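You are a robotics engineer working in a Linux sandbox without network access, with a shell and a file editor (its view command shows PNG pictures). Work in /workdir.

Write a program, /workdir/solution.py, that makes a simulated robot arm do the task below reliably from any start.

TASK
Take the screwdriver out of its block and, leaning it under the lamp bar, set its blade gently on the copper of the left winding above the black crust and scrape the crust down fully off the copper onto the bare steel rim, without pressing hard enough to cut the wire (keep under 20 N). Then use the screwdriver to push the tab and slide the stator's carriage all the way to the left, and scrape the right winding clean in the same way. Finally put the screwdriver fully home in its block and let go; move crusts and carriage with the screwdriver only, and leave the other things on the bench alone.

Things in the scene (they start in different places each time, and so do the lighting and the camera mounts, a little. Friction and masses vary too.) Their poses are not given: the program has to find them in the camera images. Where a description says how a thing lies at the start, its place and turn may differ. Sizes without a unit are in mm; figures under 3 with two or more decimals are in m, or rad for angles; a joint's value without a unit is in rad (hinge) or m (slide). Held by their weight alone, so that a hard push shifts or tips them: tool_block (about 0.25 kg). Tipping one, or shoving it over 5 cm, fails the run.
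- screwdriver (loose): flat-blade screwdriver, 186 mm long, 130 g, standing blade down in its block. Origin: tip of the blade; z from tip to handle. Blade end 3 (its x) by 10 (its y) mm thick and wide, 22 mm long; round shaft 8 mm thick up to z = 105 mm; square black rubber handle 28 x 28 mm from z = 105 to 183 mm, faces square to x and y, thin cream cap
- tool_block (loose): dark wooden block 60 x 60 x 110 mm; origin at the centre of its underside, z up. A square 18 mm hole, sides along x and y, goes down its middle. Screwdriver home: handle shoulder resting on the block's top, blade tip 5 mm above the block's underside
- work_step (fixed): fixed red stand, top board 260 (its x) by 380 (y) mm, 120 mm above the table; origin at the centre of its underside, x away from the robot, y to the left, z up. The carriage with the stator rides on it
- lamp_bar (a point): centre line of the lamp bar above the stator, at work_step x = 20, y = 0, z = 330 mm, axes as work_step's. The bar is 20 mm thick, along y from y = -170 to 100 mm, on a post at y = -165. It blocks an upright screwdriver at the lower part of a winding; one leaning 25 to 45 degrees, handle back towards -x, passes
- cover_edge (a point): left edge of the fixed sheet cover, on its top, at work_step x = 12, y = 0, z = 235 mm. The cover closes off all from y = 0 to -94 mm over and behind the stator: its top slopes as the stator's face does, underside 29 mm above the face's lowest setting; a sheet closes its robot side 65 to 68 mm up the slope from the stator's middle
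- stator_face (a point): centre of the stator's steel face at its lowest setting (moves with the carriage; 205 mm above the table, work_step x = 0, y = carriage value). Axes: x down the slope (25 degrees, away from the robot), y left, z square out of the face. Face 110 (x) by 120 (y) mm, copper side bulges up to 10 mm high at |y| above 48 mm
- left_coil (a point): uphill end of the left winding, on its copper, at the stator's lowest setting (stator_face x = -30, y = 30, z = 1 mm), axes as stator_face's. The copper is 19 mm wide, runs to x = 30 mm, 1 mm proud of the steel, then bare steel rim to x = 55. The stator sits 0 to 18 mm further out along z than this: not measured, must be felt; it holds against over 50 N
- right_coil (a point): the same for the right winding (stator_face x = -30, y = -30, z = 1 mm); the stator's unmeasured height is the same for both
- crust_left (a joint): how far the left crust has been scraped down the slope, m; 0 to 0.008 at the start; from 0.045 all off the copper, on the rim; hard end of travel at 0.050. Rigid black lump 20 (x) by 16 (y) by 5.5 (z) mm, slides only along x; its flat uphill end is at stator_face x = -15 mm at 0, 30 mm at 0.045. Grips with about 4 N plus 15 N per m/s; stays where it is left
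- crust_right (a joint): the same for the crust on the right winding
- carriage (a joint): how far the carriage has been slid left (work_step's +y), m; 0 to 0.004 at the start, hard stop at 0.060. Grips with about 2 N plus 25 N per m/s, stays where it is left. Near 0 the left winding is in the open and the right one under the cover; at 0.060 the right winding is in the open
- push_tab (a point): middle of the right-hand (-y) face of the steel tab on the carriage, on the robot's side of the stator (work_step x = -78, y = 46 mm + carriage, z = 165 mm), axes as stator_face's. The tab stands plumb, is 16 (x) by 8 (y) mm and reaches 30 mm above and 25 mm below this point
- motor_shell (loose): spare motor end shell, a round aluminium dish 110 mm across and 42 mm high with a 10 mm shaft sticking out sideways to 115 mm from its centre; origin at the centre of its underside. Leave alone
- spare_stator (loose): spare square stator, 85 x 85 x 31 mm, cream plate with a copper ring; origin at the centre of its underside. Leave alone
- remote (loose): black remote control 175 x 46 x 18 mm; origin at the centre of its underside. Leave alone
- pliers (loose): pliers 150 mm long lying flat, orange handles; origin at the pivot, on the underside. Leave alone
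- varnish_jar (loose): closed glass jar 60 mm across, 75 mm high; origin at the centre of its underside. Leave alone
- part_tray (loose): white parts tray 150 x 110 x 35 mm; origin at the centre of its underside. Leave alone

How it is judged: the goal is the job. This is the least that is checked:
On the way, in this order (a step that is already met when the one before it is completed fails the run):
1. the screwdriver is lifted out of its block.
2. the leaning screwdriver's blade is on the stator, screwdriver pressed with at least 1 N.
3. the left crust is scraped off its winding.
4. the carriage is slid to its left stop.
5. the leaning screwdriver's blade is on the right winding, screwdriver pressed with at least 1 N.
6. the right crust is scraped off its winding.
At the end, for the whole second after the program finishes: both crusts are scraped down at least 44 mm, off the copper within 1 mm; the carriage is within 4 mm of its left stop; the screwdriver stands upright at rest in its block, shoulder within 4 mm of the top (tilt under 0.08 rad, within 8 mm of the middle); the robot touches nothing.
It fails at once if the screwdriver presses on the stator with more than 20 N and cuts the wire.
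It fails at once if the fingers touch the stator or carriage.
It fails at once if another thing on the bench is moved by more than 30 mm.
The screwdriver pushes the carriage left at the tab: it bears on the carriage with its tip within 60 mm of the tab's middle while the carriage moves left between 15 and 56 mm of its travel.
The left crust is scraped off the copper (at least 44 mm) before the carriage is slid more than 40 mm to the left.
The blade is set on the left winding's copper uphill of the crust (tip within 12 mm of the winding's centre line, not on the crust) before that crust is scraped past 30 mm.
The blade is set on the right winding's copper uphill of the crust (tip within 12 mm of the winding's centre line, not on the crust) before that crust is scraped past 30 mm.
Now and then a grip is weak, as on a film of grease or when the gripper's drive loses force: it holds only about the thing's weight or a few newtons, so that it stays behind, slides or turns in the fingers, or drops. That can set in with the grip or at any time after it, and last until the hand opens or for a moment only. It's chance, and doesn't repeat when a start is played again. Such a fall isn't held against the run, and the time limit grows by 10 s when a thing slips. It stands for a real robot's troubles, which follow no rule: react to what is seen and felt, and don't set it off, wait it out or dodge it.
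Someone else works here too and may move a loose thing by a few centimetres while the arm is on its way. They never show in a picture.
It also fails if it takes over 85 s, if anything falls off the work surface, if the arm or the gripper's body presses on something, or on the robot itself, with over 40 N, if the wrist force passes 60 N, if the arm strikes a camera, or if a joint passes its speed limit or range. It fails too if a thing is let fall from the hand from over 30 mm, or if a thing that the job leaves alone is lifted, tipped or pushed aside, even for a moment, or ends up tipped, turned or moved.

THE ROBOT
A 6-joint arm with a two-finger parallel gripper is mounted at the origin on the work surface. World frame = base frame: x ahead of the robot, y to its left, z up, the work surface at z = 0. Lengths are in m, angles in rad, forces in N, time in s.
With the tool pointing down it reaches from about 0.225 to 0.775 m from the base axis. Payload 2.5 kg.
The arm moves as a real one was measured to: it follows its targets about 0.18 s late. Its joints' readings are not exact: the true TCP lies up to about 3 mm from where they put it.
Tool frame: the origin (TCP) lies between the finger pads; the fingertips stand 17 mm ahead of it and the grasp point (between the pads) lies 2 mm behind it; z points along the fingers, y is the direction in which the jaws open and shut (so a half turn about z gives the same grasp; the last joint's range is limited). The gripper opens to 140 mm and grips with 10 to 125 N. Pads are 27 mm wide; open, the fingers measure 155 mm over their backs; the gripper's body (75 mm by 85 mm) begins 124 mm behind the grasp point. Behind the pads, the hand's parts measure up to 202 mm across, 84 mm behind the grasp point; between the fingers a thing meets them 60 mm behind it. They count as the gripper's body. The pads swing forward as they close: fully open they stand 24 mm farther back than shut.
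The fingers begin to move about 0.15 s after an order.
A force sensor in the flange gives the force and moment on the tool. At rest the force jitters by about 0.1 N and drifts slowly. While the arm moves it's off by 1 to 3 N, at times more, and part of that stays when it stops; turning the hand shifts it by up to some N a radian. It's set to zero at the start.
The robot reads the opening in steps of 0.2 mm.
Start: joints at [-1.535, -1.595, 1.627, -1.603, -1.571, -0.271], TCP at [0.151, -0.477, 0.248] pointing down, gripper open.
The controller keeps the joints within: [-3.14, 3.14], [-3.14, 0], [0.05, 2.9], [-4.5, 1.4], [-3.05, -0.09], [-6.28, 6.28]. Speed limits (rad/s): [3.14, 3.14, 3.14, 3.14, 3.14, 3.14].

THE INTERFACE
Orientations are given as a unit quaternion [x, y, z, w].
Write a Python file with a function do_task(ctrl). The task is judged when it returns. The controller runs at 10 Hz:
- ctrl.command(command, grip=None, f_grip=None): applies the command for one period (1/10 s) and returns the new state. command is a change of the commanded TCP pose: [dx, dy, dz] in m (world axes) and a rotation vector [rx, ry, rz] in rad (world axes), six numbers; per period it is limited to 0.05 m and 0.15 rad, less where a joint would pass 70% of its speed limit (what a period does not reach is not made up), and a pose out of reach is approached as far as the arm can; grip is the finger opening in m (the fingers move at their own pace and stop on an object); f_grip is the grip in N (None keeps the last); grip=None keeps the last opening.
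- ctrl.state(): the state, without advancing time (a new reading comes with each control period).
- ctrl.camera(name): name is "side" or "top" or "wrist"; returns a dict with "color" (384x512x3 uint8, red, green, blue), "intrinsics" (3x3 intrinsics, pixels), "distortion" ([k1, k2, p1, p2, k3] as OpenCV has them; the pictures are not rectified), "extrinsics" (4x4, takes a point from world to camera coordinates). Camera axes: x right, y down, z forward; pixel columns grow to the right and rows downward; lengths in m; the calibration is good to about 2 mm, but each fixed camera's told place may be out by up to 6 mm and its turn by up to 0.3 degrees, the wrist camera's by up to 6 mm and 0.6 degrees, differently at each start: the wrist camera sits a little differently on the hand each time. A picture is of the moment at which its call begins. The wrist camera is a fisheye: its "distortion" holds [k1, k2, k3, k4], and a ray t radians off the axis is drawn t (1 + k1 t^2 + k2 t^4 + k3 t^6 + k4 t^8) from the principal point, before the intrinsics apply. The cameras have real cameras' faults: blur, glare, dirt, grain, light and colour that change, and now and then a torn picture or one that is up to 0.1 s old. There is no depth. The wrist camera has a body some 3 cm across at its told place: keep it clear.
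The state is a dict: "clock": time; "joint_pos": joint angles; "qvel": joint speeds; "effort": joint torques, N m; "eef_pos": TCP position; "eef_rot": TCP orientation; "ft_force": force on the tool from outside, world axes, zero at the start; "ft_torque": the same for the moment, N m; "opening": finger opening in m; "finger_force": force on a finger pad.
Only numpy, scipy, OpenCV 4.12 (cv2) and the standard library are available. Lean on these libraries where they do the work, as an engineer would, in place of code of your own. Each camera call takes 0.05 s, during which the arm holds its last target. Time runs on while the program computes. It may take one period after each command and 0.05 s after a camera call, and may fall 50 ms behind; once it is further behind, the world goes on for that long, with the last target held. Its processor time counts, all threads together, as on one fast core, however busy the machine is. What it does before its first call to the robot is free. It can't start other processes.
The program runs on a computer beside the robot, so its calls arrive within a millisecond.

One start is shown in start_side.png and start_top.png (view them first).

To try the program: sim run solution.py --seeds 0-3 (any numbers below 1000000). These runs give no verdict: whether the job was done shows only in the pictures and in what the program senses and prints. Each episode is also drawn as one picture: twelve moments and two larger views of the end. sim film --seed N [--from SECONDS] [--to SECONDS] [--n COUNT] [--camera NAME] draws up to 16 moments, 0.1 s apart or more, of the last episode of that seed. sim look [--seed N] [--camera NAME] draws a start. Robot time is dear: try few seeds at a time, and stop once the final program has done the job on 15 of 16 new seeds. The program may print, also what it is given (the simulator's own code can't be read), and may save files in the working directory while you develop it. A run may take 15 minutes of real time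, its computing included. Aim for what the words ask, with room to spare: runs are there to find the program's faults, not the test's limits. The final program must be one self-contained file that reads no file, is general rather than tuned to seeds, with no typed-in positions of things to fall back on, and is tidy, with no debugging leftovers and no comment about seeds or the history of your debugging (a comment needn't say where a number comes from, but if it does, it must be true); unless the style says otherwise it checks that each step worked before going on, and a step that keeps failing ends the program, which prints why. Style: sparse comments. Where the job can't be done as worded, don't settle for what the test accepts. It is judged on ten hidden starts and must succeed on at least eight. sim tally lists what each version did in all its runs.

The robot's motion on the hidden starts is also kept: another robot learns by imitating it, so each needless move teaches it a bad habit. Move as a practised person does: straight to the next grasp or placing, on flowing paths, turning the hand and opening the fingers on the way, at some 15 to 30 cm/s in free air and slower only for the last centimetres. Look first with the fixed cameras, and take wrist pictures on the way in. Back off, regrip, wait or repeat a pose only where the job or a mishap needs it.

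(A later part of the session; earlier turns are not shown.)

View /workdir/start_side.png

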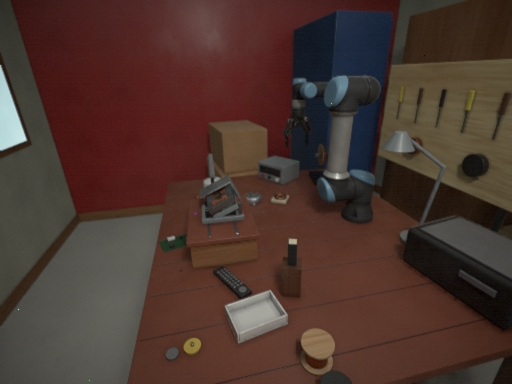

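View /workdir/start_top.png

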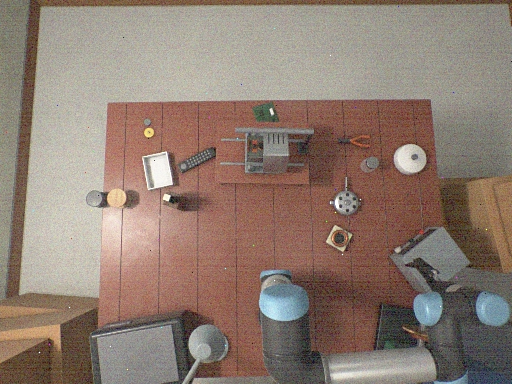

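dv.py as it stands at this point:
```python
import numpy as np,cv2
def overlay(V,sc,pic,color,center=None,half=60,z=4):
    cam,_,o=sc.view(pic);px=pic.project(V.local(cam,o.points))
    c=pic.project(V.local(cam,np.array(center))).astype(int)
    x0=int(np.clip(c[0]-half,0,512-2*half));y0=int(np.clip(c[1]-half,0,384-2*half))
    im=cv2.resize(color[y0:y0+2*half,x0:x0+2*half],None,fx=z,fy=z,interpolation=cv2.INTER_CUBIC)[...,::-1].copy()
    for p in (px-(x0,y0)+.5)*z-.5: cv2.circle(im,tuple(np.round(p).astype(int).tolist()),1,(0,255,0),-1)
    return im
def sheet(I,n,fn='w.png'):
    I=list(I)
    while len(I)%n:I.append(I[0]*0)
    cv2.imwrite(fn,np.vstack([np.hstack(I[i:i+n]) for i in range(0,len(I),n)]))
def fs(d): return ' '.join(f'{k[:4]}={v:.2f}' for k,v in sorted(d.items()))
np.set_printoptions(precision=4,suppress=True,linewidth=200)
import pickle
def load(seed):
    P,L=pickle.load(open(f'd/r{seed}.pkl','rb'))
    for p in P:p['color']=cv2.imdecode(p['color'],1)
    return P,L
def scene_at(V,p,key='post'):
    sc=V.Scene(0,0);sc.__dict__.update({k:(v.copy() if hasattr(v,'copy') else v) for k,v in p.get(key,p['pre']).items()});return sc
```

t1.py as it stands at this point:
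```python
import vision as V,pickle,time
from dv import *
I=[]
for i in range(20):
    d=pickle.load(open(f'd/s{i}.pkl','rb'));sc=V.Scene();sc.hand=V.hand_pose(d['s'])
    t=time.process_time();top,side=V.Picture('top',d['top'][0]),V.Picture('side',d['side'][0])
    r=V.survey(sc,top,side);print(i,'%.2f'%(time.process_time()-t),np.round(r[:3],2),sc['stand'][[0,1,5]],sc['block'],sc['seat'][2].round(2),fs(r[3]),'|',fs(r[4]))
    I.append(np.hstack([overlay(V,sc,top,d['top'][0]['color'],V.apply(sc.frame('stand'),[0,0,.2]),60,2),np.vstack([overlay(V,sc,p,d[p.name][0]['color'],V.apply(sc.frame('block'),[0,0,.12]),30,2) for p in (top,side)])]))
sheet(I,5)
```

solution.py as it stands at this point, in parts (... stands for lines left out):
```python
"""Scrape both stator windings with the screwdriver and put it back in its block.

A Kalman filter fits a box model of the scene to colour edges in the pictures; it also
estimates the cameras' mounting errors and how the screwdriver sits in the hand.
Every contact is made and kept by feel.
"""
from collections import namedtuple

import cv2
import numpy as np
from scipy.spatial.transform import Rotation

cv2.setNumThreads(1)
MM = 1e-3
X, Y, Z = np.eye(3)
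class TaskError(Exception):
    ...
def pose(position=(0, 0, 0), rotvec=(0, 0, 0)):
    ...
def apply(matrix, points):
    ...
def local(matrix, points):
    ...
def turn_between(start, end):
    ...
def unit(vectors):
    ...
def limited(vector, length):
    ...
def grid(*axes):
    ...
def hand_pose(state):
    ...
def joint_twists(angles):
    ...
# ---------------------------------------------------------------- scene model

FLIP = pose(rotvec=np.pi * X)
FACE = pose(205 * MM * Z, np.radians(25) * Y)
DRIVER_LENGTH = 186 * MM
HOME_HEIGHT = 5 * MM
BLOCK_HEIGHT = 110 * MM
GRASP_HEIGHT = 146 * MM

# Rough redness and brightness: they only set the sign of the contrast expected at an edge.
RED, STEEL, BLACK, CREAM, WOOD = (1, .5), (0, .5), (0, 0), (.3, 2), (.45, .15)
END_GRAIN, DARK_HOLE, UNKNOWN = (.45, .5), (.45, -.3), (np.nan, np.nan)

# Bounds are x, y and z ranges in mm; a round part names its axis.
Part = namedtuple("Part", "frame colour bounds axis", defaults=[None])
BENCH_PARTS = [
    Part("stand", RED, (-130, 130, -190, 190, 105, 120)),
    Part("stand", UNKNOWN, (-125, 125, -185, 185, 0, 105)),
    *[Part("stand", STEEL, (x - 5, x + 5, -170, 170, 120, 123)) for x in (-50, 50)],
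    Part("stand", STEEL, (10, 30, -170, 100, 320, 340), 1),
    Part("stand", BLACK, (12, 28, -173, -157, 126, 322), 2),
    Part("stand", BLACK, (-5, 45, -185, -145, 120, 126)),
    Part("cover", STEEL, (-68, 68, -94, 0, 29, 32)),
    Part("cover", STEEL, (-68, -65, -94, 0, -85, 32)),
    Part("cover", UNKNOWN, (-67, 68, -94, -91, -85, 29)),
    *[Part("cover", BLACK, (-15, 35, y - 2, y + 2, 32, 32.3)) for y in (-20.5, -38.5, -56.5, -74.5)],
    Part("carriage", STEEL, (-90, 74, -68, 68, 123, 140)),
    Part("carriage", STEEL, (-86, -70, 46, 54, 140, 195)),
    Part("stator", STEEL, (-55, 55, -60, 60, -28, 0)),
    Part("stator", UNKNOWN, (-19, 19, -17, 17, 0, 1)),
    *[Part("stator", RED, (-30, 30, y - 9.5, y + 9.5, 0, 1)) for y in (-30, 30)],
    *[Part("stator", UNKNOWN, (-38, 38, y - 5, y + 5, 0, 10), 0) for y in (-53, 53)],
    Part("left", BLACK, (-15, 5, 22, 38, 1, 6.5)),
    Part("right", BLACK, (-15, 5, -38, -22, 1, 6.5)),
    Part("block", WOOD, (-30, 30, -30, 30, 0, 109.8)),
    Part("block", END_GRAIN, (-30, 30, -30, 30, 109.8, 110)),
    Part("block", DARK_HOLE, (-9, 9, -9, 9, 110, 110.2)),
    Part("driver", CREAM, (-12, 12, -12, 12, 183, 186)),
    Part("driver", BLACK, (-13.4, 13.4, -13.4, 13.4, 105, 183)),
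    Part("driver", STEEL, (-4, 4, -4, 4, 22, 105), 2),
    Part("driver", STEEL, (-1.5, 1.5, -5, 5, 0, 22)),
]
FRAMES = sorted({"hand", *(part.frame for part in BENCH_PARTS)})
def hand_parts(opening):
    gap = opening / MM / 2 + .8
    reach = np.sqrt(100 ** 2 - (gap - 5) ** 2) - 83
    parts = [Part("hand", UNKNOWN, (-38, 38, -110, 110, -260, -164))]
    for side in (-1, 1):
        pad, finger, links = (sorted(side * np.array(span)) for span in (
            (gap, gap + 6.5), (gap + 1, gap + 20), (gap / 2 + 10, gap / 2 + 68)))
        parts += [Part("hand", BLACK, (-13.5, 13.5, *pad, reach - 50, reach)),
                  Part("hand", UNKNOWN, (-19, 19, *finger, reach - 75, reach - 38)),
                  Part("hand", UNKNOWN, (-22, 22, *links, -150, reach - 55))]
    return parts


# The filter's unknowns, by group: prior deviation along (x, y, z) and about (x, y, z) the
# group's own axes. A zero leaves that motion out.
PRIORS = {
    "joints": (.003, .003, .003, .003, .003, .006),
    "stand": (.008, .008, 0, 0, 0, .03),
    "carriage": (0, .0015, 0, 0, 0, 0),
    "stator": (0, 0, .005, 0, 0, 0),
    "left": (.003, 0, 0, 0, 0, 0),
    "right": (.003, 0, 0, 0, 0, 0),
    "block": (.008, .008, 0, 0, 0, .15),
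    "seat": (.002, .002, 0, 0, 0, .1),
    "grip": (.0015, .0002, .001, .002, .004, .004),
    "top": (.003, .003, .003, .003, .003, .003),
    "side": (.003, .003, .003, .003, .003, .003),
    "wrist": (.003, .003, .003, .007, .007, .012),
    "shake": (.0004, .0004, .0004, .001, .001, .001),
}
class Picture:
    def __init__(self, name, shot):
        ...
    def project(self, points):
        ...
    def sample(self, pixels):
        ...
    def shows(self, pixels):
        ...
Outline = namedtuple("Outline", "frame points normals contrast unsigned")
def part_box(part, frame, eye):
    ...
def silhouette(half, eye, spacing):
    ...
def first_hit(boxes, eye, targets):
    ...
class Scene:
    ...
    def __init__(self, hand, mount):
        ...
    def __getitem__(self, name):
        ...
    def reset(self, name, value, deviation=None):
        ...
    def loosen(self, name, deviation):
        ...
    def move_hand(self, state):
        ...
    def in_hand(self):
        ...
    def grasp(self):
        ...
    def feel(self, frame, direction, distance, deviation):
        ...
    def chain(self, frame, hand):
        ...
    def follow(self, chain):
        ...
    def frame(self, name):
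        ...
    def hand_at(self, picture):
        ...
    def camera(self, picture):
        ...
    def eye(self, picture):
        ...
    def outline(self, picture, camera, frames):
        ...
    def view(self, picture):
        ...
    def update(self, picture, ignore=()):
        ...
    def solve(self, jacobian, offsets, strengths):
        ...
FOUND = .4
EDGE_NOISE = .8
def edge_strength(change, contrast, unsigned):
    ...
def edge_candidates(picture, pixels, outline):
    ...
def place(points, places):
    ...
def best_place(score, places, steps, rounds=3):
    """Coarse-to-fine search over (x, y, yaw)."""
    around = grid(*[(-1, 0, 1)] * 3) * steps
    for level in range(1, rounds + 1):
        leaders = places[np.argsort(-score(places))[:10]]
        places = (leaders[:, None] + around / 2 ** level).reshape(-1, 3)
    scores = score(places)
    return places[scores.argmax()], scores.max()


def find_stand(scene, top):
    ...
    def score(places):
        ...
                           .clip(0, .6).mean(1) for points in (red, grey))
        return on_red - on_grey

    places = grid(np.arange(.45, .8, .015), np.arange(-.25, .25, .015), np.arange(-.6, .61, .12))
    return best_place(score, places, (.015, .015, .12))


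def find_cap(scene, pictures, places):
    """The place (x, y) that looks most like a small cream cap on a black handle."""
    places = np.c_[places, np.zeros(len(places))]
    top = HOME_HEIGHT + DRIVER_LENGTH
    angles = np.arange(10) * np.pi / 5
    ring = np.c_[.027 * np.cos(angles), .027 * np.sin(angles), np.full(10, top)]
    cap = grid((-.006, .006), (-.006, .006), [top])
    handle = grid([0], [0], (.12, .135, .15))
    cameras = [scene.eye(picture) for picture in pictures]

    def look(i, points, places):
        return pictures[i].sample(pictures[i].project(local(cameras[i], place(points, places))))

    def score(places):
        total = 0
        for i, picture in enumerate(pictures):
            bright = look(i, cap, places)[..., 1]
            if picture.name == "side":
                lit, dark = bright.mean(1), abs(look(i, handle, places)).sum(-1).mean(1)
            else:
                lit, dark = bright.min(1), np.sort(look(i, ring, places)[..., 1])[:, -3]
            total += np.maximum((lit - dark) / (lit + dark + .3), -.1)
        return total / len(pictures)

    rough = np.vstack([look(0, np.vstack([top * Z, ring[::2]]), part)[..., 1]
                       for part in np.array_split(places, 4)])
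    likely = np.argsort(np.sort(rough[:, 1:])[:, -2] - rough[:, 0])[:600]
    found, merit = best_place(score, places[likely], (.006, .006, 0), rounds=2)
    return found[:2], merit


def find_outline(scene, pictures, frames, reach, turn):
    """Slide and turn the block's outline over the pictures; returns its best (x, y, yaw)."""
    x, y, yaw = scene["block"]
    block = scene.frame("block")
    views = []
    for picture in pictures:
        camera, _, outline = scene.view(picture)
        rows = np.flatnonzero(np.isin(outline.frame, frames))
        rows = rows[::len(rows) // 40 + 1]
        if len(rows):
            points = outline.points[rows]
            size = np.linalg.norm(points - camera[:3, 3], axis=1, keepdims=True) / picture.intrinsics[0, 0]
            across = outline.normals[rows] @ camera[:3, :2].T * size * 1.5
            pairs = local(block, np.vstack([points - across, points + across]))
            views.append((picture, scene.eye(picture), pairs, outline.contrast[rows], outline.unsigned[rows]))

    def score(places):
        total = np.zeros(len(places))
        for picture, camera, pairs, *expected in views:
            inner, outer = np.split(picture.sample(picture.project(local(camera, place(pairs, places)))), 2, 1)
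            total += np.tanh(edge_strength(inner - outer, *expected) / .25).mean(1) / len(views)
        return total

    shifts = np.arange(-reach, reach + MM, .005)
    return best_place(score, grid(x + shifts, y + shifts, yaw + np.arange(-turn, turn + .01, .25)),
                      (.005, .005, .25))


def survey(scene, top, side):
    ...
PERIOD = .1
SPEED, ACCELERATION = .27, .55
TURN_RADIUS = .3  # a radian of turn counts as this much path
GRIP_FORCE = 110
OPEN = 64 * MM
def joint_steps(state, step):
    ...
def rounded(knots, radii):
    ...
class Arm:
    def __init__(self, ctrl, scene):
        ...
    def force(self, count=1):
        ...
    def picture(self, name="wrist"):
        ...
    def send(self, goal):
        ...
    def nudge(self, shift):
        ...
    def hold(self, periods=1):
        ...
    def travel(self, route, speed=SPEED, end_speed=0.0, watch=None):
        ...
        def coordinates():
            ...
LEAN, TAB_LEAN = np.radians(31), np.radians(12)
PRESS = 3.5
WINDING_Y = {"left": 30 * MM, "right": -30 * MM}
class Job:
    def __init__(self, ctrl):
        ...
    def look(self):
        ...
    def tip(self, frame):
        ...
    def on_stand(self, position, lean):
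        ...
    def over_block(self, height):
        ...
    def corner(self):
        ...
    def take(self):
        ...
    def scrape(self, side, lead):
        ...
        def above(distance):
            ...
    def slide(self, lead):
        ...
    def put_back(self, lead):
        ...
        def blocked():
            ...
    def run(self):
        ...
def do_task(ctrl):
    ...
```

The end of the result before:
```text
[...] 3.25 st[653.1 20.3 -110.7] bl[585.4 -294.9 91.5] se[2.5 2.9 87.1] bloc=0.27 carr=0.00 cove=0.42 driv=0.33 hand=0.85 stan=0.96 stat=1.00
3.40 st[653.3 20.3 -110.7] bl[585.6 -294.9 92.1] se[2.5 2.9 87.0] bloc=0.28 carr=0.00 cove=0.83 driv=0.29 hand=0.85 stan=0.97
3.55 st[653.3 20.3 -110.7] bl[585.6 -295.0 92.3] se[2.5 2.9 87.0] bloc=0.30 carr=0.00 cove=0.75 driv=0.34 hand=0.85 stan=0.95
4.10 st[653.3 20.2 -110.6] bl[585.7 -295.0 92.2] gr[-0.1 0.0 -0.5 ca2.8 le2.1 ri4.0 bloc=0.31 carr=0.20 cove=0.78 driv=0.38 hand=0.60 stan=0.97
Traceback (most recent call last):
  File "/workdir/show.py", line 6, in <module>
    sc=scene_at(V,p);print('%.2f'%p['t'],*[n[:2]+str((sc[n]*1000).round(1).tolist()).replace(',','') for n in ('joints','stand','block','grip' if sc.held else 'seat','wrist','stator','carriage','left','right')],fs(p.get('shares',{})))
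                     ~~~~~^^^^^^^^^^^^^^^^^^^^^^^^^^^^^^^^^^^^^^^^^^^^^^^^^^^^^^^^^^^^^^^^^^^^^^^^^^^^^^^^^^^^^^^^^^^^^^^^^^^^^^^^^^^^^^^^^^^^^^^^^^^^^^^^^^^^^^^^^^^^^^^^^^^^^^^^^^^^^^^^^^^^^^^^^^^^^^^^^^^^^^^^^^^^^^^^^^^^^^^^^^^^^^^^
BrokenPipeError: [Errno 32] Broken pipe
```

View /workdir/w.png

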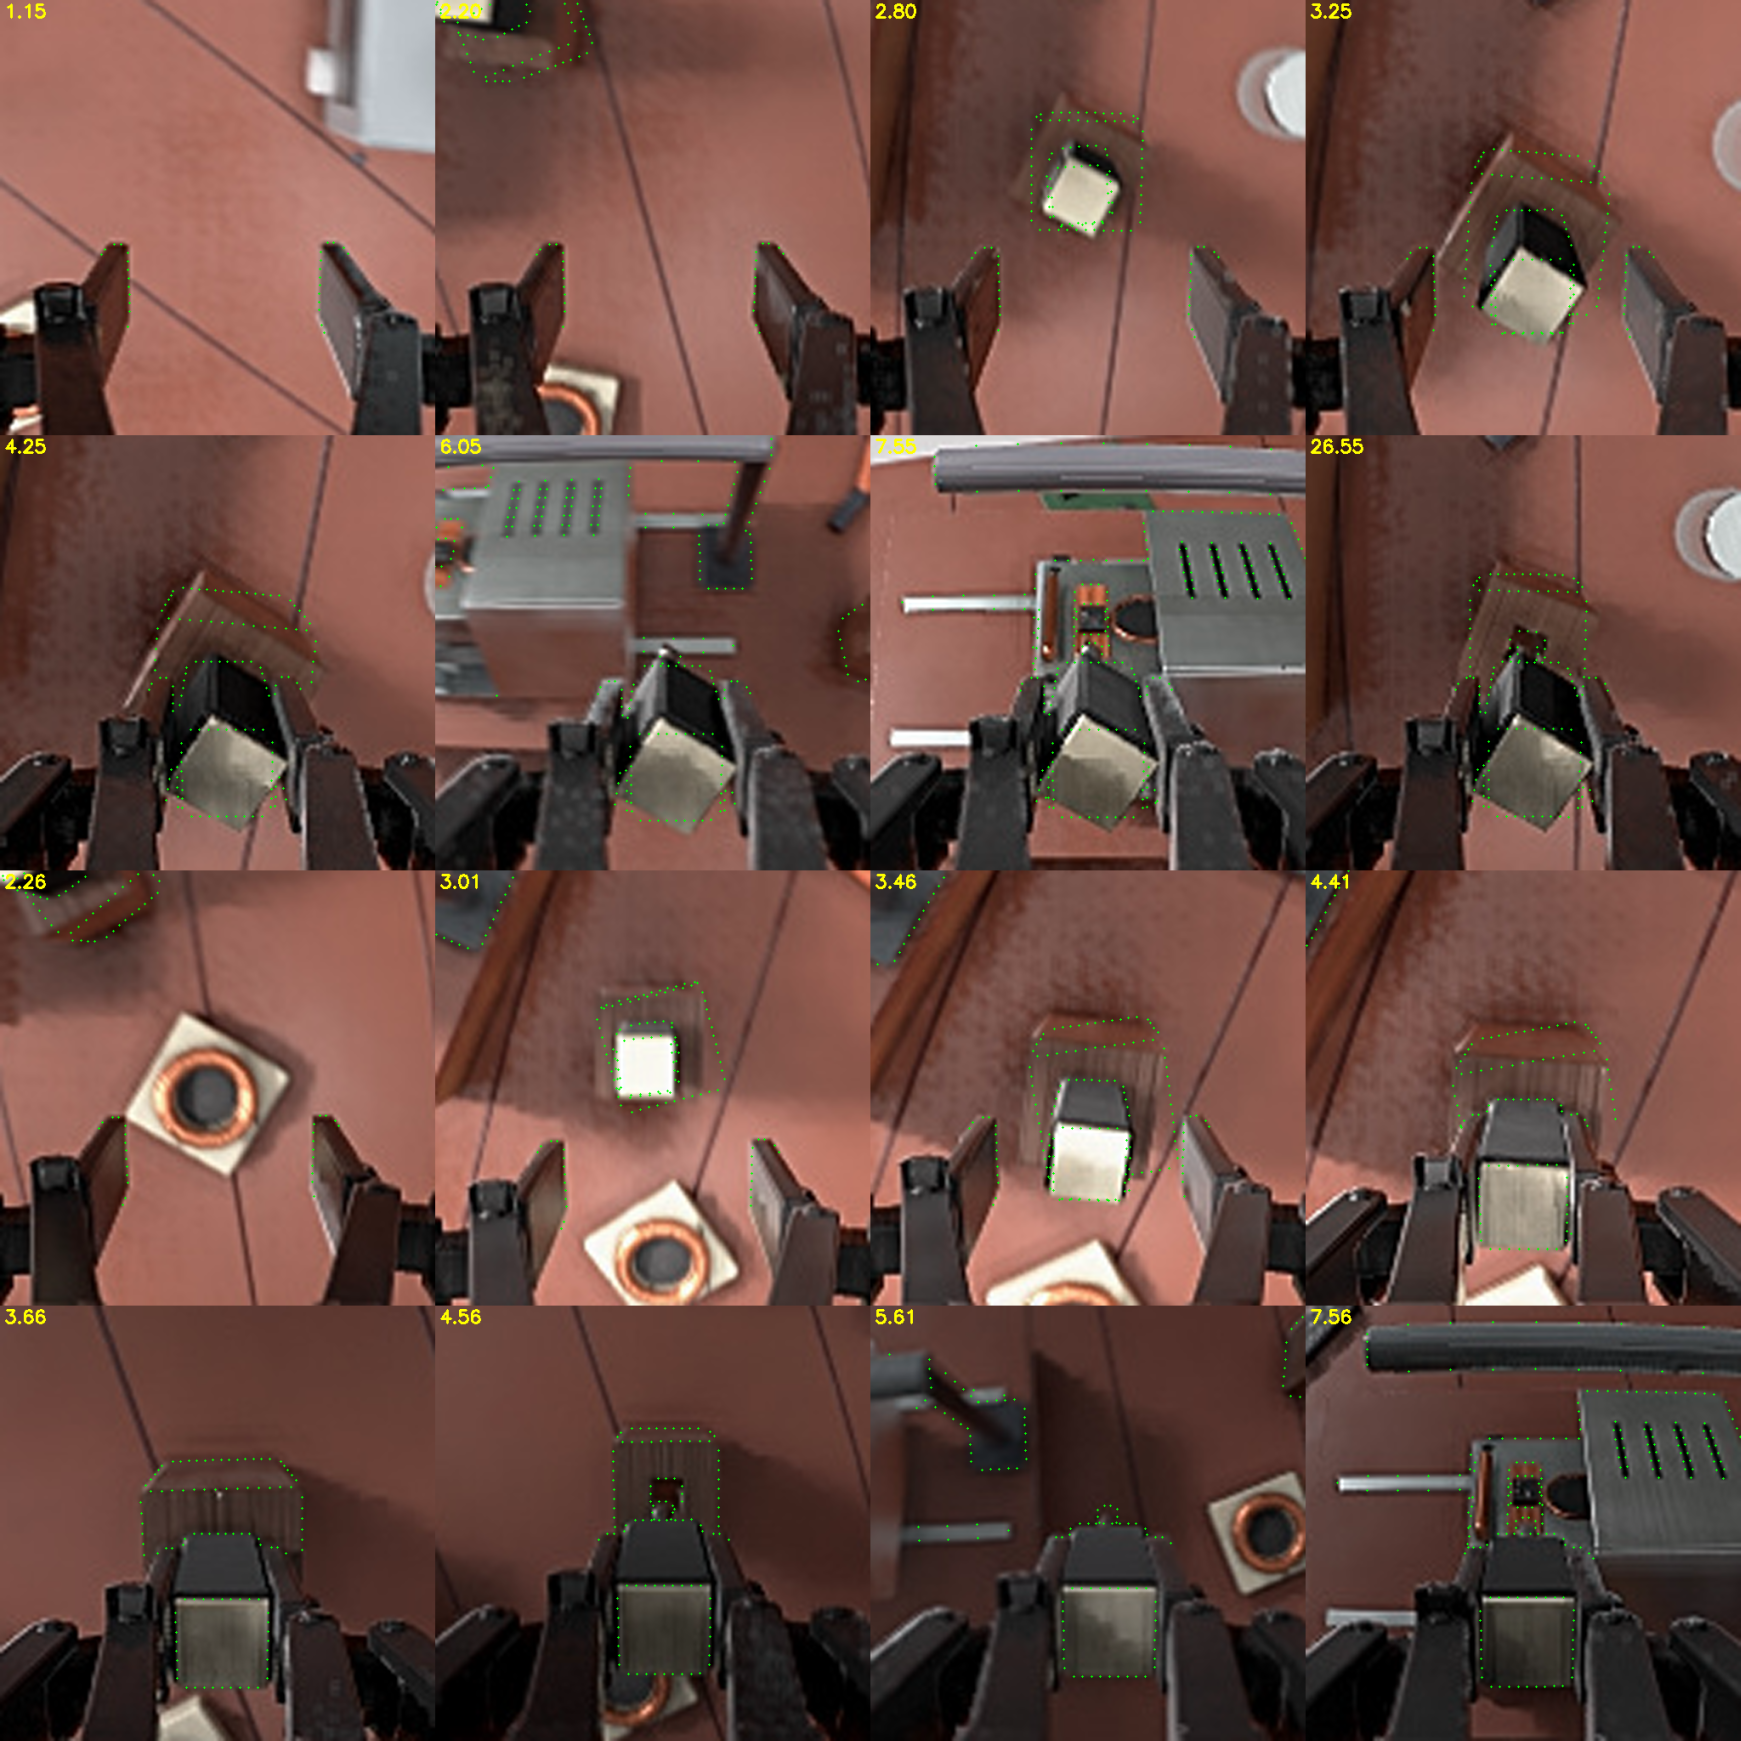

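```bash
cd /workdir; python3 - <<'E'
s=open('vision.py').read()
s=s.replace("GRASP_HEIGHT = 146","GRASP_HEIGHT = 136").replace('"seat": (.002, .002, 0, 0, 0, .1)','"seat": (.001, .001, 0, 0, 0, .03)')
s=s.replace('"""Coarse-to-fine search over (x, y, yaw)."""','"""Coarse-to-fine search over three coordinates; returns the best and its score."""')
a=s.index("def find_outline")
s=s[:a]+'''def square_edge(half, height, margin, count):
    """Points just inside and just outside the sides of a level square."""
    along = np.linspace(-1, 1, count) * min(.75 * half, half - 1.5 * margin)
    quarter_turns = grid([0], [0], np.arange(4) * np.pi / 2)
    return np.array([place(grid([half + shift], along, [height]), quarter_turns).reshape(-1, 3)
                     for shift in (-margin, margin)])


def mask_hand(scene, picture):
    """A copy of a wrist picture that is blank (NaN) where the hand and what it holds are."""
    camera, hand = scene.camera(picture)[0], scene.hand_at(picture)
    frames = {name: scene.follow(scene.chain(name, hand))[0] for name in ("hand", "driver")}
    carried = [part for part in BENCH_PARTS if part.frame == "driver" and scene.held]
    mask = np.zeros(picture.channels.shape[:2], np.uint8)
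    for part in hand_parts(scene.opening) + carried:
        points = grid(*(np.linspace(*span, 3) for span in np.reshape(part.bounds, (3, 2)) * MM))
        pixels = picture.project(local(camera, apply(frames[part.frame], points)))
        cv2.fillConvexPoly(mask, cv2.convexHull(np.int32(pixels.round())), 1)
    masked = copy(picture)
    masked.channels = picture.channels.copy()
    masked.channels[cv2.dilate(mask, None, iterations=2) > 0] = np.nan
    return masked


def find_block(scene, picture, reach):
    """Search around the block's known place for its top and for the cap or the hole in its middle.

    Returns the best (x, y, yaw) and how much better it scores than the known place.
    """
    eye = scene.eye(picture)
    if picture.name == "wrist":
        picture = mask_hand(scene, picture)
    margin = 4 * MM if picture.name == "top" else 2.7 * MM
    rim = square_edge(30 * MM, BLOCK_HEIGHT, margin, 4)
    if scene.held:
        middle, scale = square_edge(9 * MM, BLOCK_HEIGHT, margin, 2), -.25
    else:
        middle, scale = square_edge(12 * MM, HOME_HEIGHT + DRIVER_LENGTH, 2.5 * MM, 3), 1.2

    def change(edge, places):
        values = picture.sample(picture.project(local(eye, place(edge.reshape(-1, 3), places))))
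        return np.nan_to_num(np.subtract(*np.split(values, 2, axis=1)))

    def middle_score(places):
        return np.tanh(change(middle, places)[..., 1] / scale).mean(1)

    def score(places):
        sides = change(rim, places).reshape(len(places), 4, -1, 2).mean(2)
        return .65 * middle_score(places) + .35 * np.tanh(np.linalg.norm(sides, axis=-1) / .15).mean(1)

    known = scene["block"]
    shifts = np.arange(-reach, reach + MM, .003)
    places = known + grid(shifts, shifts, [0])
    likely = places[np.argsort(-middle_score(places))[:50]]
    turns = grid([0], [0], np.arange(-4, 4) * np.pi / 16)
    found, merit = best_place(score, (likely[:, None] + turns).reshape(-1, 3), (.003, .003, .2))
    found[2] = (found[2] + np.pi / 4) % (np.pi / 2) - np.pi / 4
    return found, merit, merit - score(known[None])[0]


def find_grip(scene, picture):
    """Search for how the screwdriver may have slid (x, z) and turned between the pads.

    Returns the best (x, z, turn) and how much better it scores than the known grip.
    """
    camera = np.linalg.inv(scene.hand_at(picture) @ FLIP) @ scene.camera(picture)[0]
    cap = square_edge(12 * MM, DRIVER_LENGTH, 1.3 * MM, 2)
    shoulder = np.array([grid([x], (-9, 9), [105]) for x in (11.5, 15.3)]) * MM
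    x, y, z = (np.hstack([cap, shoulder]).reshape(-1, 3) - GRASP_HEIGHT * Z).T

    def score(grips):
        points = place(np.c_[x, z, y], grips * (1, 1, -1))[..., [0, 2, 1]]
        inner, outer = np.split(picture.sample(picture.project(local(camera, points))), 2, axis=1)
        edges = (inner - outer).reshape(len(grips), 5, 2, 2).mean(2)
        against_background = np.array([False, False, True, False, True])
        return np.tanh(edge_strength(edges, (0, 1), against_background) / .4).mean(1) - 8 * abs(grips[:, 0])

    known = scene["grip"][[0, 2, 4]]
    grips = grid(known[0] + np.array([-.004, 0, .004]), np.arange(-.055, .02, .004), np.arange(-.7, .71, .035))
    found, merit = best_place(score, np.vstack([grips, known]), (.004, .004, .05))
    return found, merit, merit - score(known[None])[0]


def survey(scene, top, side):
    """Find the stand and the screwdriver with the fixed cameras; returns whether both are there."""
    stand, stand_merit = find_stand(scene, top)
    scene.reset("stand", stand)
    places = grid(np.arange(.15, .78, .006), np.arange(-.6, .6, .006), [0])
    on_stand = (abs(local(scene.frame("stand"), places)) < (.15, .21, 1)).all(1)
    cap, cap_merit = find_cap(scene, top, side, places[~on_stand])
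    scene.reset("block", cap)
    scene.reset("block", find_block(scene, top, .006)[0])
    return stand_merit > .15 and cap_merit > .1
'''
a=s.index("def find_cap");b=s.index("def square_edge")
s=s[:a]+'''def find_cap(scene, top, side, places):
    """The place that looks most like a small cream cap from above, on a black handle from the side."""
    height = HOME_HEIGHT + DRIVER_LENGTH
    ring = place([(.027, 0, height)], grid([0], [0], np.arange(10) * np.pi / 5))[:, 0]
    cap = grid((-.006, .006), (-.006, .006), [height])
    handle = grid([0], [0], (.12, .135, .15))
    eyes = {picture: scene.eye(picture) for picture in (top, side)}

    def look(picture, points, places):
        return picture.sample(picture.project(local(eyes[picture], place(points, places))))

    def contrast(lit, dark):
        return np.maximum((lit - dark) / (lit + dark + .3), 0)

    def score(places):
        above = contrast(look(top, cap, places)[..., 1].min(1), np.sort(look(top, ring, places)[..., 1])[:, -3])
        beside = contrast(look(side, cap, places)[..., 1].mean(1), abs(look(side, handle, places)).sum(-1).mean(1))
        return above + np.minimum(beside, 2 * above)

    rough = np.vstack([look(top, np.vstack([height * Z, ring[::2]]), part)[..., 1]
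                       for part in np.array_split(places, 4)])
    likely = np.argsort(np.sort(rough[:, 1:])[:, -2] - rough[:, 0])[:600]
    return best_place(score, places[likely], (.006, .006, 0), rounds=2)


'''+s[b:]
s=s.replace("from collections import namedtuple\n","from collections import namedtuple\nfrom copy import copy\n")
open('vision.py','w').write(s)
E
cat > t1.py <<'E'
import vision as V,pickle,time
from dv import *
for i in range(20):
    d=pickle.load(open(f'd/s{i}.pkl','rb'));h=V.hand_pose(d['s']);o=[]
    for k in (0,1):
        sc=V.Scene(h,np.eye(4));top,side=V.Picture('top',d['top'][k]),V.Picture('side',d['side'][k]);r=V.survey(sc,top,side)
        pl=V.grid(np.arange(.15,.78,.006),np.arange(-.6,.6,.006),[0]);pl=pl[~(abs(V.local(sc.frame("stand"),pl))<(.15,.21,1)).all(1)]
        a=V.find_cap(sc,top,side,pl);b=V.find_cap(sc,top,side,pl[np.linalg.norm(pl-a[0],axis=1)>.04]);o+=[sc['block'],round(a[1],2),'2nd',b[0][:2].round(2),round(b[1],2)]
    print(i,*o)
E
python3 t1.py
cat > t3.py <<'E'
import vision as V,sys,time
from dv import *
V.GRASP_HEIGHT=.146
for seed in sys.argv[1:]:
    P,L=load(seed);G=[];print('seed',seed)
    for p in P[2:]:
        if 'post' not in p:continue
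        sc=scene_at(V,p);pic=V.Picture('wrist',p);c=V.local(sc.camera(pic)[0],V.apply(sc.frame('block'),[0,0,.11]))
        if np.linalg.norm(c)<.55 and np.hypot(*c[:2])<c[2]*.9:
            t=time.process_time();f,m,g=V.find_block(sc,pic,.06);t=time.process_time()-t
            if g>.1:print('%.2f'%p['t'],(f-sc['block']).round(3),'%.2f %.2f'%(m,g),c.round(2),sc.held)
        if sc.held:
            t2=time.process_time();f,m,g=V.find_grip(sc,pic);t2=time.process_time()-t2;G.append([p['t'],*(f-sc['grip'][[0,2,4]]),m,g])
    G=np.array(G);print(t,t2,sc['block'],'grip\n',G[np.argsort(-G[:,5])[:4]],G[:,4].min(),np.median(abs(G[:,1:4]),axis=0))
E
python3 t3.py 9 10 11 12 14; python3 t3.py 13 | head -20
```

```text
0 [ 0.4264 -0.3131  0.175 ] 0.81 2nd [0.2  0.06] 0.38 [ 0.4264 -0.3131  0.175 ] 0.8 2nd [0.2  0.06] 0.37
1 [ 0.5381 -0.3352 -0.075 ] 0.7 2nd [ 0.37 -0.22] 0.21 [ 0.5381 -0.3352 -0.075 ] 0.69 2nd [ 0.37 -0.22] 0.21
2 [ 0.4354 -0.249  -0.439 ] 0.65 2nd [0.75 0.49] 0.2 [ 0.4343 -0.2486 -0.3677] 0.66 2nd [0.2  0.05] 0.21
3 [ 0.3994 -0.2906 -0.3177] 0.78 2nd [0.2  0.05] 0.39 [ 0.399  -0.2902 -0.3927] 0.78 2nd [0.2  0.05] 0.38
4 [ 0.3998 -0.2996 -0.3677] 0.41 2nd [ 0.32 -0.14] 0.19 [ 0.3998 -0.2996 -0.3677] 0.41 2nd [ 0.32 -0.14] 0.19
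5 [ 0.3499  0.3934 -0.3427] 0.62 2nd [ 0.64 -0.42] 0.18 [ 0.3499  0.3934 -0.3427] 0.63 2nd [ 0.33 -0.17] 0.18
6 [ 0.4429  0.3083 -0.15  ] 0.69 2nd [0.74 0.48] 0.24 [ 0.4429  0.3083 -0.15  ] 0.69 2nd [ 0.27 -0.46] 0.27
7 [ 0.3863 -0.4076  0.2463] 0.82 2nd [0.2  0.05] 0.27 [ 0.3866 -0.4069  0.2213] 0.83 2nd [0.2  0.05] 0.26
8 [ 0.3679  0.4534 -0.1213] 0.69 2nd [0.2  0.05] 0.33 [ 0.3679  0.4534 -0.1213] 0.66 2nd [0.2  0.05] 0.32
9 [0.4425 0.3979 0.3427] 0.25 2nd [ 0.34 -0.18] 0.18 [0.4425 0.3983 0.3927] 0.26 2nd [ 0.34 -0.18] 0.18
10 [ 0.5303 -0.2647 -0.0463] 0.54 2nd [0.2  0.05] 0.35 [ 0.5303 -0.2647 -0.0463] 0.53 2nd [0.2  0.06] 0.33
11 [ 0.3188  0.2944 -0.2677] 0.45 2nd [ 0.35 -0.17] 0.18 [ 0.3188  0.2944 -0.2677] 0.37 2nd [ 0.35 -0.17] 0.17
12 [ 0.4984 -0.3499 -0.2963] 0.65 2nd [ 0.38 -0.2 ] 0.2 [ 0.4984 -0.3499 -0.2963] 0.64 2nd [ 0.38 -0.2 ] 0.2
13 [ 0.5906 -0.2906 -0.3677] 0.24 2nd [ 0.62 -0.38] 0.17 [ 0.5906 -0.2906 -0.3677] 0.24 2nd [ 0.62 -0.38] 0.16
14 [0.5366 0.414  0.1963] 0.69 2nd [0.2  0.06] 0.14 [0.5366 0.414  0.1963] 0.59 2nd [ 0.27 -0.45] 0.14
15 [ 0.45    0.3191 -0.1463] 0.73 2nd [ 0.3  -0.16] 0.22 [ 0.45    0.3191 -0.1463] 0.74 2nd [ 0.3  -0.16] 0.22
16 [ 0.5385 -0.3135  0.3213] 0.31 2nd [ 0.36 -0.21] 0.21 [ 0.5381 -0.3135  0.3213] 0.32 2nd [ 0.36 -0.21] 0.2
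17 [0.465  0.3465 0.125 ] 0.7 2nd [0.19 0.06] 0.32 [0.4646 0.3461 0.0963] 0.67 2nd [0.19 0.06] 0.32
18 [0.4005 0.4091 0.0713] 0.56 2nd [ 0.59 -0.44] 0.14 [0.4005 0.4091 0.0713] 0.54 2nd [ 0.58 -0.4 ] 0.14
19 [0.5329 0.3473 0.0463] 0.81 2nd [0.74 0.49] 0.23 [0.5321 0.3473 0.0713] 0.8 2nd [0.74 0.49] 0.23
seed 9
5.76 [ 0.024 -0.034 -0.046] 0.36 0.21 [0.   0.02 0.26] True
5.91 [ 0.024 -0.034 -0.1  ] 0.34 0.19 [0.   0.02 0.26] True
6.06 [ 0.024 -0.033 -0.885] 0.34 0.19 [0.   0.01 0.27] True
6.21 [ 0.021 -0.034  0.443] 0.37 0.16 [0.   0.01 0.29] True
6.36 [ 0.019 -0.035  0.296] 0.39 0.19 [0.   0.   0.33] True
6.51 [ 0.027 -0.024 -0.735] 0.35 0.11 [ 0.   -0.    0.36] True
11.96 [ 0.001  0.002 -0.071] 0.85 0.14 [-0.28  0.07  0.43] True
14.06 [ 0.001  0.001 -0.05 ] 0.76 0.15 [-0.28  0.06  0.46] True
22.71 [0.002 0.001 0.05 ] 0.76 0.13 [-0.28  0.07  0.43] True
27.06 [ 0.001  0.001 -0.021] 0.51 0.15 [ 0.   -0.01  0.37] True
27.21 [ 0.001  0.002 -0.021] 0.49 0.26 [ 0.   -0.01  0.36] True
27.36 [ 0.002  0.002 -0.021] 0.48 0.24 [ 0.   -0.01  0.36] True
27.51 [ 0.003  0.002 -0.021] 0.44 0.20 [ 0.   -0.    0.36] True
27.66 [ 0.015 -0.039  0.15 ] 0.37 0.13 [ 0.   -0.    0.35] True
27.81 [ 0.015 -0.036  0.318] 0.38 0.15 [ 0.   -0.    0.35] True
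27.96 [ 0.017 -0.037  0.443] 0.36 0.13 [ 0.   -0.    0.34] True
28.11 [ 0.018 -0.036  0.418] 0.37 0.16 [0.   0.   0.33] True
28.26 [ 0.017 -0.037 -0.121] 0.35 0.15 [0.   0.   0.31] True
28.41 [ 0.021  0.    -0.932] 0.35 0.15 [0.   0.01 0.3 ] True
28.56 [ 0.023 -0.033 -0.907] 0.35 0.15 [0.   0.01 0.28] True
28.71 [ 0.022 -0.035 -0.146] 0.35 0.16 [0.   0.01 0.27] True
0.007863936999999765 0.004333518000000147 [0.4365 0.3973 0.3185] grip
 [[24.8083 -0.005  -0.011   0.5632  0.7527  0.4629]
 [22.7083 -0.0045 -0.0094  0.5571  0.7178  0.4253]
 [24.6583 -0.004  -0.008   0.5632  0.6994  0.4229]
 [25.1083 -0.001   0.0015  0.5568  0.7266  0.4045]] 0.5160681600621339 [0.003  0.0085 0.5562]
seed 10
1.36 [-0.002  0.006 -0.243] 0.58 0.23 [-0.29 -0.1   0.34] False
1.51 [-0.002  0.006 -0.271] 0.52 0.21 [-0.26 -0.12  0.34] False
1.66 [-0.002  0.006 -0.268] 0.66 0.33 [-0.24 -0.12  0.34] False
1.81 [-0.001  0.006 -0.296] 0.65 0.32 [-0.18 -0.14  0.34] False
1.96 [-0.001  0.006 -0.246] 0.73 0.34 [-0.17 -0.14  0.34] False
2.11 [-0.001  0.006 -0.221] 0.74 0.43 [-0.12 -0.13  0.35] False
2.26 [-0.001  0.007 -0.221] 0.81 0.49 [-0.09 -0.12  0.35] False
2.41 [-0.     0.007 -0.321] 0.79 0.51 [-0.07 -0.12  0.35] False
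2.56 [-0.001  0.006 -0.218] 0.77 0.40 [-0.04 -0.09  0.36] False
2.71 [-0.001  0.006 -0.271] 0.70 0.40 [-0.02 -0.07  0.37] False
2.86 [-0.001  0.007 -0.246] 0.72 0.45 [-0.01 -0.06  0.37] False
3.01 [-0.001  0.006 -0.271] 0.74 0.44 [-0.   -0.03  0.37] False
3.16 [-0.001  0.006 -0.293] 0.83 0.47 [ 0.   -0.01  0.36] False
3.31 [-0.001  0.007 -0.268] 0.82 0.46 [0.   0.   0.34] False
3.46 [-0.     0.006 -0.293] 0.75 0.43 [0.   0.01 0.3 ] False
3.61 [ 0.001  0.006 -0.268] 0.68 0.39 [0.   0.02 0.28] False
3.76 [ 0.001  0.006 -0.246] 0.65 0.38 [0.   0.02 0.27] False
4.41 [ 0.043  0.03  -0.221] 0.38 0.29 [0.   0.02 0.26] True
4.56 [ 0.043  0.03  -0.196] 0.39 0.31 [0.   0.02 0.26] True
4.71 [ 0.042  0.03  -0.196] 0.41 0.33 [0.   0.02 0.27] True
4.86 [ 0.041  0.031 -0.196] 0.43 0.34 [0.   0.01 0.3 ] True
5.01 [0.045 0.018 0.025] 0.39 0.31 [-0.    0.01  0.33] True
5.16 [-0.     0.008 -0.025] 0.47 0.39 [-0.   -0.    0.37] True
5.31 [-0.003  0.009 -0.318] 0.51 0.47 [-0.   -0.01  0.41] True
5.46 [-0.001  0.009 -0.175] 0.51 0.45 [ 0.01 -0.01  0.44] True
5.61 [-0.001  0.006 -0.171] 0.76 0.51 [ 0.03 -0.01  0.46] True
5.76 [-0.002  0.006 -0.246] 0.75 0.59 [ 0.05 -0.02  0.47] True
5.91 [-0.001  0.007 -0.296] 0.79 0.53 [ 0.07 -0.02  0.49] True
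6.06 [-0.001  0.007 -0.296] 0.77 0.50 [ 0.08 -0.03  0.49] True
6.21 [-0.001  0.007 -0.293] 0.81 0.49 [ 0.11 -0.04  0.51] True
6.36 [-0.002  0.006 -0.296] 0.80 0.48 [ 0.13 -0.04  0.52] True
25.71 [-0.001  0.006 -0.268] 0.80 0.38 [ 0.12 -0.03  0.52] True
25.86 [-0.001  0.005 -0.246] 0.79 0.39 [ 0.11 -0.03  0.52] True
26.01 [-0.001  0.005 -0.268] 0.83 0.40 [ 0.08 -0.02  0.5 ] True
26.16 [-0.001  0.006 -0.243] 0.74 0.39 [ 0.06 -0.02  0.48] True
26.31 [-0.001  0.006 -0.146] 0.69 0.48 [ 0.04 -0.01  0.47] True
26.46 [ 0.     0.007 -0.268] 0.71 0.38 [ 0.02 -0.01  0.46] True
26.61 [ 0.001  0.009 -0.021] 0.46 0.32 [ 0.   -0.01  0.44] True
26.76 [-0.001  0.008 -0.218] 0.50 0.40 [-0.   -0.01  0.41] True
26.91 [-0.002  0.008 -0.368] 0.55 0.34 [-0.   -0.01  0.4 ] True
27.06 [-0.001  0.007 -0.221] 0.59 0.41 [-0.01 -0.    0.39] True
27.21 [ 0.001  0.008 -0.196] 0.54 0.34 [-0.01 -0.    0.38] True
27.36 [ 0.     0.006 -0.221] 0.49 0.39 [-0.01 -0.    0.37] True
27.51 [ 0.001  0.007 -0.221] 0.53 0.44 [-0.01 -0.    0.37] True
27.66 [-0.001  0.007  0.1  ] 0.44 0.35 [-0.01 -0.    0.36] True
0.007227746999999951 0.004284638000000118 [ 0.5337 -0.2698  0.5134] grip
 [[24.6583 -0.0065  0.0193  0.313   0.8053  0.4384]
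 [ 9.5583 -0.0065  0.0189  0.3194  0.7773  0.3984]
 [ 9.9083 -0.0045  0.0218  0.2782  0.7739  0.3726]
 [24.0583 -0.004   0.0218 -0.2406  0.7062  0.3502]] 0.5507210327568585 [0.0045 0.0168 0.0372]
seed 11
3.00 [ 0.06  -0.047  0.293] 0.16 0.16 [-0.16  0.08  0.42] False
3.15 [ 0.055 -0.045  0.368] 0.20 0.14 [-0.12  0.05  0.42] False
5.15 [0.043 0.    0.739] 0.47 0.31 [0.   0.02 0.26] True
5.30 [ 0.042 -0.001  0.66 ] 0.48 0.29 [0.   0.02 0.27] True
5.45 [0.042 0.    0.735] 0.48 0.29 [0.   0.02 0.27] True
5.60 [0.041 0.    0.685] 0.44 0.22 [0.   0.01 0.3 ] True
5.75 [0.035 0.007 0.885] 0.43 0.21 [0.   0.01 0.32] True
5.90 [0.001 0.    0.   ] 0.49 0.14 [ 0.01 -0.    0.37] True
6.20 [0.035 0.006 0.81 ] 0.36 0.17 [0.01 0.   0.45] True
6.35 [ 0.011 -0.045  0.96 ] 0.31 0.20 [0.   0.02 0.48] True
6.50 [ 0.055  0.03  -0.05 ] 0.16 0.16 [-0.    0.05  0.5 ] True
6.65 [0.06  0.017 0.885] 0.13 0.13 [-0.01  0.07  0.5 ] True
25.35 [ 0.048  0.019 -0.05 ] 0.18 0.18 [-0.    0.05  0.49] True
25.50 [ 0.011 -0.046  0.785] 0.27 0.17 [-0.    0.02  0.48] True
25.65 [0.036 0.005 0.807] 0.37 0.17 [0.   0.   0.45] True
26.55 [0.001 0.    0.   ] 0.52 0.15 [ 0.   -0.    0.37] True
26.70 [0.002 0.    0.021] 0.51 0.28 [ 0.   -0.    0.36] True
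26.85 [0.003 0.001 0.   ] 0.49 0.26 [0.   0.   0.36] True
27.00 [0.003 0.    0.   ] 0.45 0.23 [0.   0.   0.35] True
27.15 [0.035 0.007 0.91 ] 0.40 0.18 [0.   0.   0.35] True
27.30 [0.041 0.002 0.76 ] 0.38 0.18 [0.   0.   0.35] True
27.45 [0.035 0.007 0.907] 0.38 0.17 [0.   0.01 0.34] True
27.60 [0.035 0.007 0.907] 0.45 0.24 [0.   0.01 0.32] True
27.75 [0.041 0.    0.71 ] 0.38 0.21 [0.   0.01 0.29] True
27.90 [ 0.042 -0.     0.664] 0.48 0.28 [0.   0.02 0.28] True
28.05 [ 0.042 -0.001  0.685] 0.47 0.28 [0.   0.02 0.27] True
0.007753356999999461 0.00426859899999954 [ 0.3263  0.2955 -0.2995] grip
 [[ 7.7    -0.0015  0.0047  0.5737  0.7119  0.1976]
 [10.5    -0.006  -0.0109  0.5794  0.7243  0.1952]
 [13.3    -0.004  -0.0034  0.5708  0.7123  0.1771]
 [24.3    -0.002   0.0019  0.5643  0.7167  0.1751]] 0.5540070710456156 [0.0025 0.006  0.0337]
seed 12
3.66 [ 0.018 -0.016  0.614] 0.36 0.20 [0.   0.02 0.25] True
3.81 [ 0.021 -0.004  0.05 ] 0.36 0.19 [0.   0.01 0.26] True
3.96 [ 0.017 -0.016  0.61 ] 0.37 0.22 [-0.    0.01  0.26] True
4.11 [ 0.017 -0.016  0.639] 0.35 0.14 [-0.    0.01  0.28] True
4.26 [ 0.016 -0.016  0.66 ] 0.37 0.18 [-0.    0.    0.33] True
4.41 [ 0.002 -0.002  0.   ] 0.43 0.21 [-0.   -0.01  0.36] True
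26.31 [0.001 0.002 0.025] 0.66 0.25 [ 0.   -0.01  0.41] True
26.76 [ 0.001 -0.    -0.021] 0.50 0.14 [-0.   -0.    0.37] True
26.91 [ 0.002 -0.    -0.025] 0.53 0.15 [-0.   -0.    0.36] True
27.06 [ 0.002 -0.001 -0.021] 0.50 0.28 [-0.   -0.    0.36] True
27.21 [ 0.003 -0.001  0.   ] 0.46 0.26 [-0.   -0.    0.35] True
27.36 [ 0.003 -0.001  0.   ] 0.41 0.21 [-0.   -0.    0.35] True
27.51 [ 0.009 -0.043  0.785] 0.37 0.16 [-0.    0.    0.34] True
27.66 [ 0.012 -0.04   0.539] 0.37 0.18 [-0.    0.    0.34] True
27.81 [ 0.012 -0.04   0.489] 0.34 0.13 [-0.    0.    0.34] True
27.96 [ 0.007 -0.043  0.614] 0.31 0.11 [-0.    0.01  0.31] True
28.11 [ 0.017 -0.018  0.689] 0.34 0.14 [-0.    0.01  0.29] True
28.26 [ 0.017 -0.016  0.639] 0.35 0.19 [-0.    0.01  0.27] True
28.41 [ 0.017 -0.016  0.61 ] 0.35 0.19 [-0.    0.02  0.26] True
0.0075187679999997314 0.0042488179999997655 [ 0.4982 -0.3552 -0.3029] grip
 [[ 6.2083 -0.003  -0.008   0.543   0.7362  0.5209]
 [ 8.8083 -0.0055  0.0205  0.2873  0.7102  0.52  ]
 [20.0583 -0.0025 -0.0074  0.5327  0.843   0.512 ]
 [23.7583 -0.004  -0.0115  0.5404  0.7807  0.5061]] 0.5389724067299434 [0.003  0.009  0.2409]
seed 14
5.70 [ 0.06   0.047 -0.564] 0.73 0.57 [0.   0.02 0.26] True
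5.85 [ 0.06   0.047 -0.539] 0.75 0.60 [0.   0.02 0.26] True
6.00 [ 0.06   0.047 -0.564] 0.69 0.51 [0.   0.02 0.27] True
6.15 [ 0.059  0.048 -0.564] 0.69 0.48 [0.   0.01 0.29] True
6.30 [ 0.059  0.05  -0.564] 0.66 0.47 [0.   0.   0.33] True
6.45 [ 0.048  0.051 -0.589] 0.65 0.35 [ 0.   -0.    0.37] True
6.60 [ 0.048  0.051 -0.76 ] 0.66 0.15 [-0.   -0.01  0.4 ] True
28.00 [ 0.001  0.001 -0.025] 0.71 0.11 [-0.01 -0.01  0.4 ] True
28.15 [ 0.057  0.05  -0.564] 0.65 0.14 [-0.   -0.01  0.39] True
28.30 [ 0.058  0.05  -0.564] 0.67 0.15 [ 0.   -0.01  0.38] True
28.45 [ 0.049  0.051 -0.735] 0.67 0.24 [ 0.   -0.    0.37] True
28.60 [ 0.059  0.05  -0.539] 0.69 0.33 [ 0.   -0.    0.36] True
28.75 [ 0.06   0.048 -0.489] 0.66 0.42 [ 0.   -0.    0.36] True
28.90 [ 0.058  0.05  -0.564] 0.66 0.43 [ 0.   -0.    0.36] True
29.05 [ 0.059  0.049 -0.539] 0.65 0.42 [ 0.   -0.    0.35] True
29.20 [ 0.05   0.05  -0.589] 0.64 0.41 [0.   0.   0.35] True
29.35 [ 0.057  0.05  -0.589] 0.68 0.44 [0.   0.   0.34] True
29.50 [ 0.057  0.05  -0.589] 0.66 0.45 [0.   0.   0.33] True
29.65 [ 0.058  0.049 -0.564] 0.69 0.48 [0.   0.01 0.32] True
29.80 [ 0.058  0.048 -0.564] 0.71 0.50 [0.   0.01 0.3 ] True
29.95 [ 0.06   0.047 -0.539] 0.67 0.47 [0.   0.01 0.27] True
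30.10 [ 0.059  0.047 -0.539] 0.70 0.52 [0.   0.02 0.27] True
0.00759580699999951 0.004351898000000354 [0.5392 0.409  0.136 ] grip
 [[12.15   -0.0055 -0.0099  0.5813  0.679   0.3379]
 [11.45    0.0055  0.0186  0.0315  0.6903  0.3283]
 [11.8    -0.0055 -0.0099  0.5814  0.6529  0.3275]
 [22.3    -0.001   0.0031  0.5676  0.683   0.3265]] 0.5625415886672247 [0.0015 0.0046 0.0296]
seed 13
1.45 [ 0.     0.004 -0.468] 0.61 0.24 [-0.25 -0.13  0.34] False
1.60 [ 0.     0.003 -0.468] 0.63 0.26 [-0.21 -0.14  0.34] False
1.75 [ 0.001  0.003 -0.439] 0.73 0.31 [-0.18 -0.14  0.34] False
1.90 [ 0.001  0.002 -0.514] 0.74 0.38 [-0.14 -0.14  0.34] False
2.05 [ 0.001  0.003 -0.493] 0.69 0.25 [-0.11 -0.13  0.34] False
2.20 [ 0.002  0.002 -0.543] 0.73 0.24 [-0.08 -0.11  0.35] False
2.35 [ 0.001  0.003 -0.468] 0.75 0.28 [-0.05 -0.1   0.35] False
2.50 [ 0.002  0.002 -0.493] 0.73 0.31 [-0.03 -0.08  0.36] False
2.65 [ 0.002  0.002 -0.518] 0.75 0.31 [-0.01 -0.05  0.37] False
2.80 [ 0.002  0.003 -0.518] 0.79 0.34 [ 0.   -0.02  0.36] False
2.95 [ 0.002  0.003 -0.489] 0.79 0.35 [ 0.   -0.01  0.35] False
3.10 [ 0.003  0.003 -0.468] 0.68 0.39 [0.01 0.   0.32] False
3.25 [ 0.003  0.002 -0.443] 0.69 0.36 [0.01 0.01 0.29] False
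3.40 [ 0.002  0.002 -0.439] 0.63 0.31 [0.01 0.01 0.28] False
3.55 [ 0.003  0.004 -0.368] 0.60 0.27 [0.01 0.02 0.27] False
4.10 [0.036 0.033 0.025] 0.55 0.38 [0.01 0.02 0.26] True
4.25 [0.036 0.033 0.025] 0.56 0.41 [0.01 0.02 0.26] True
4.40 [0.045 0.008 0.221] 0.52 0.40 [0.01 0.02 0.27] True
4.55 [0.045 0.006 0.218] 0.47 0.39 [0.01 0.01 0.29] True
```

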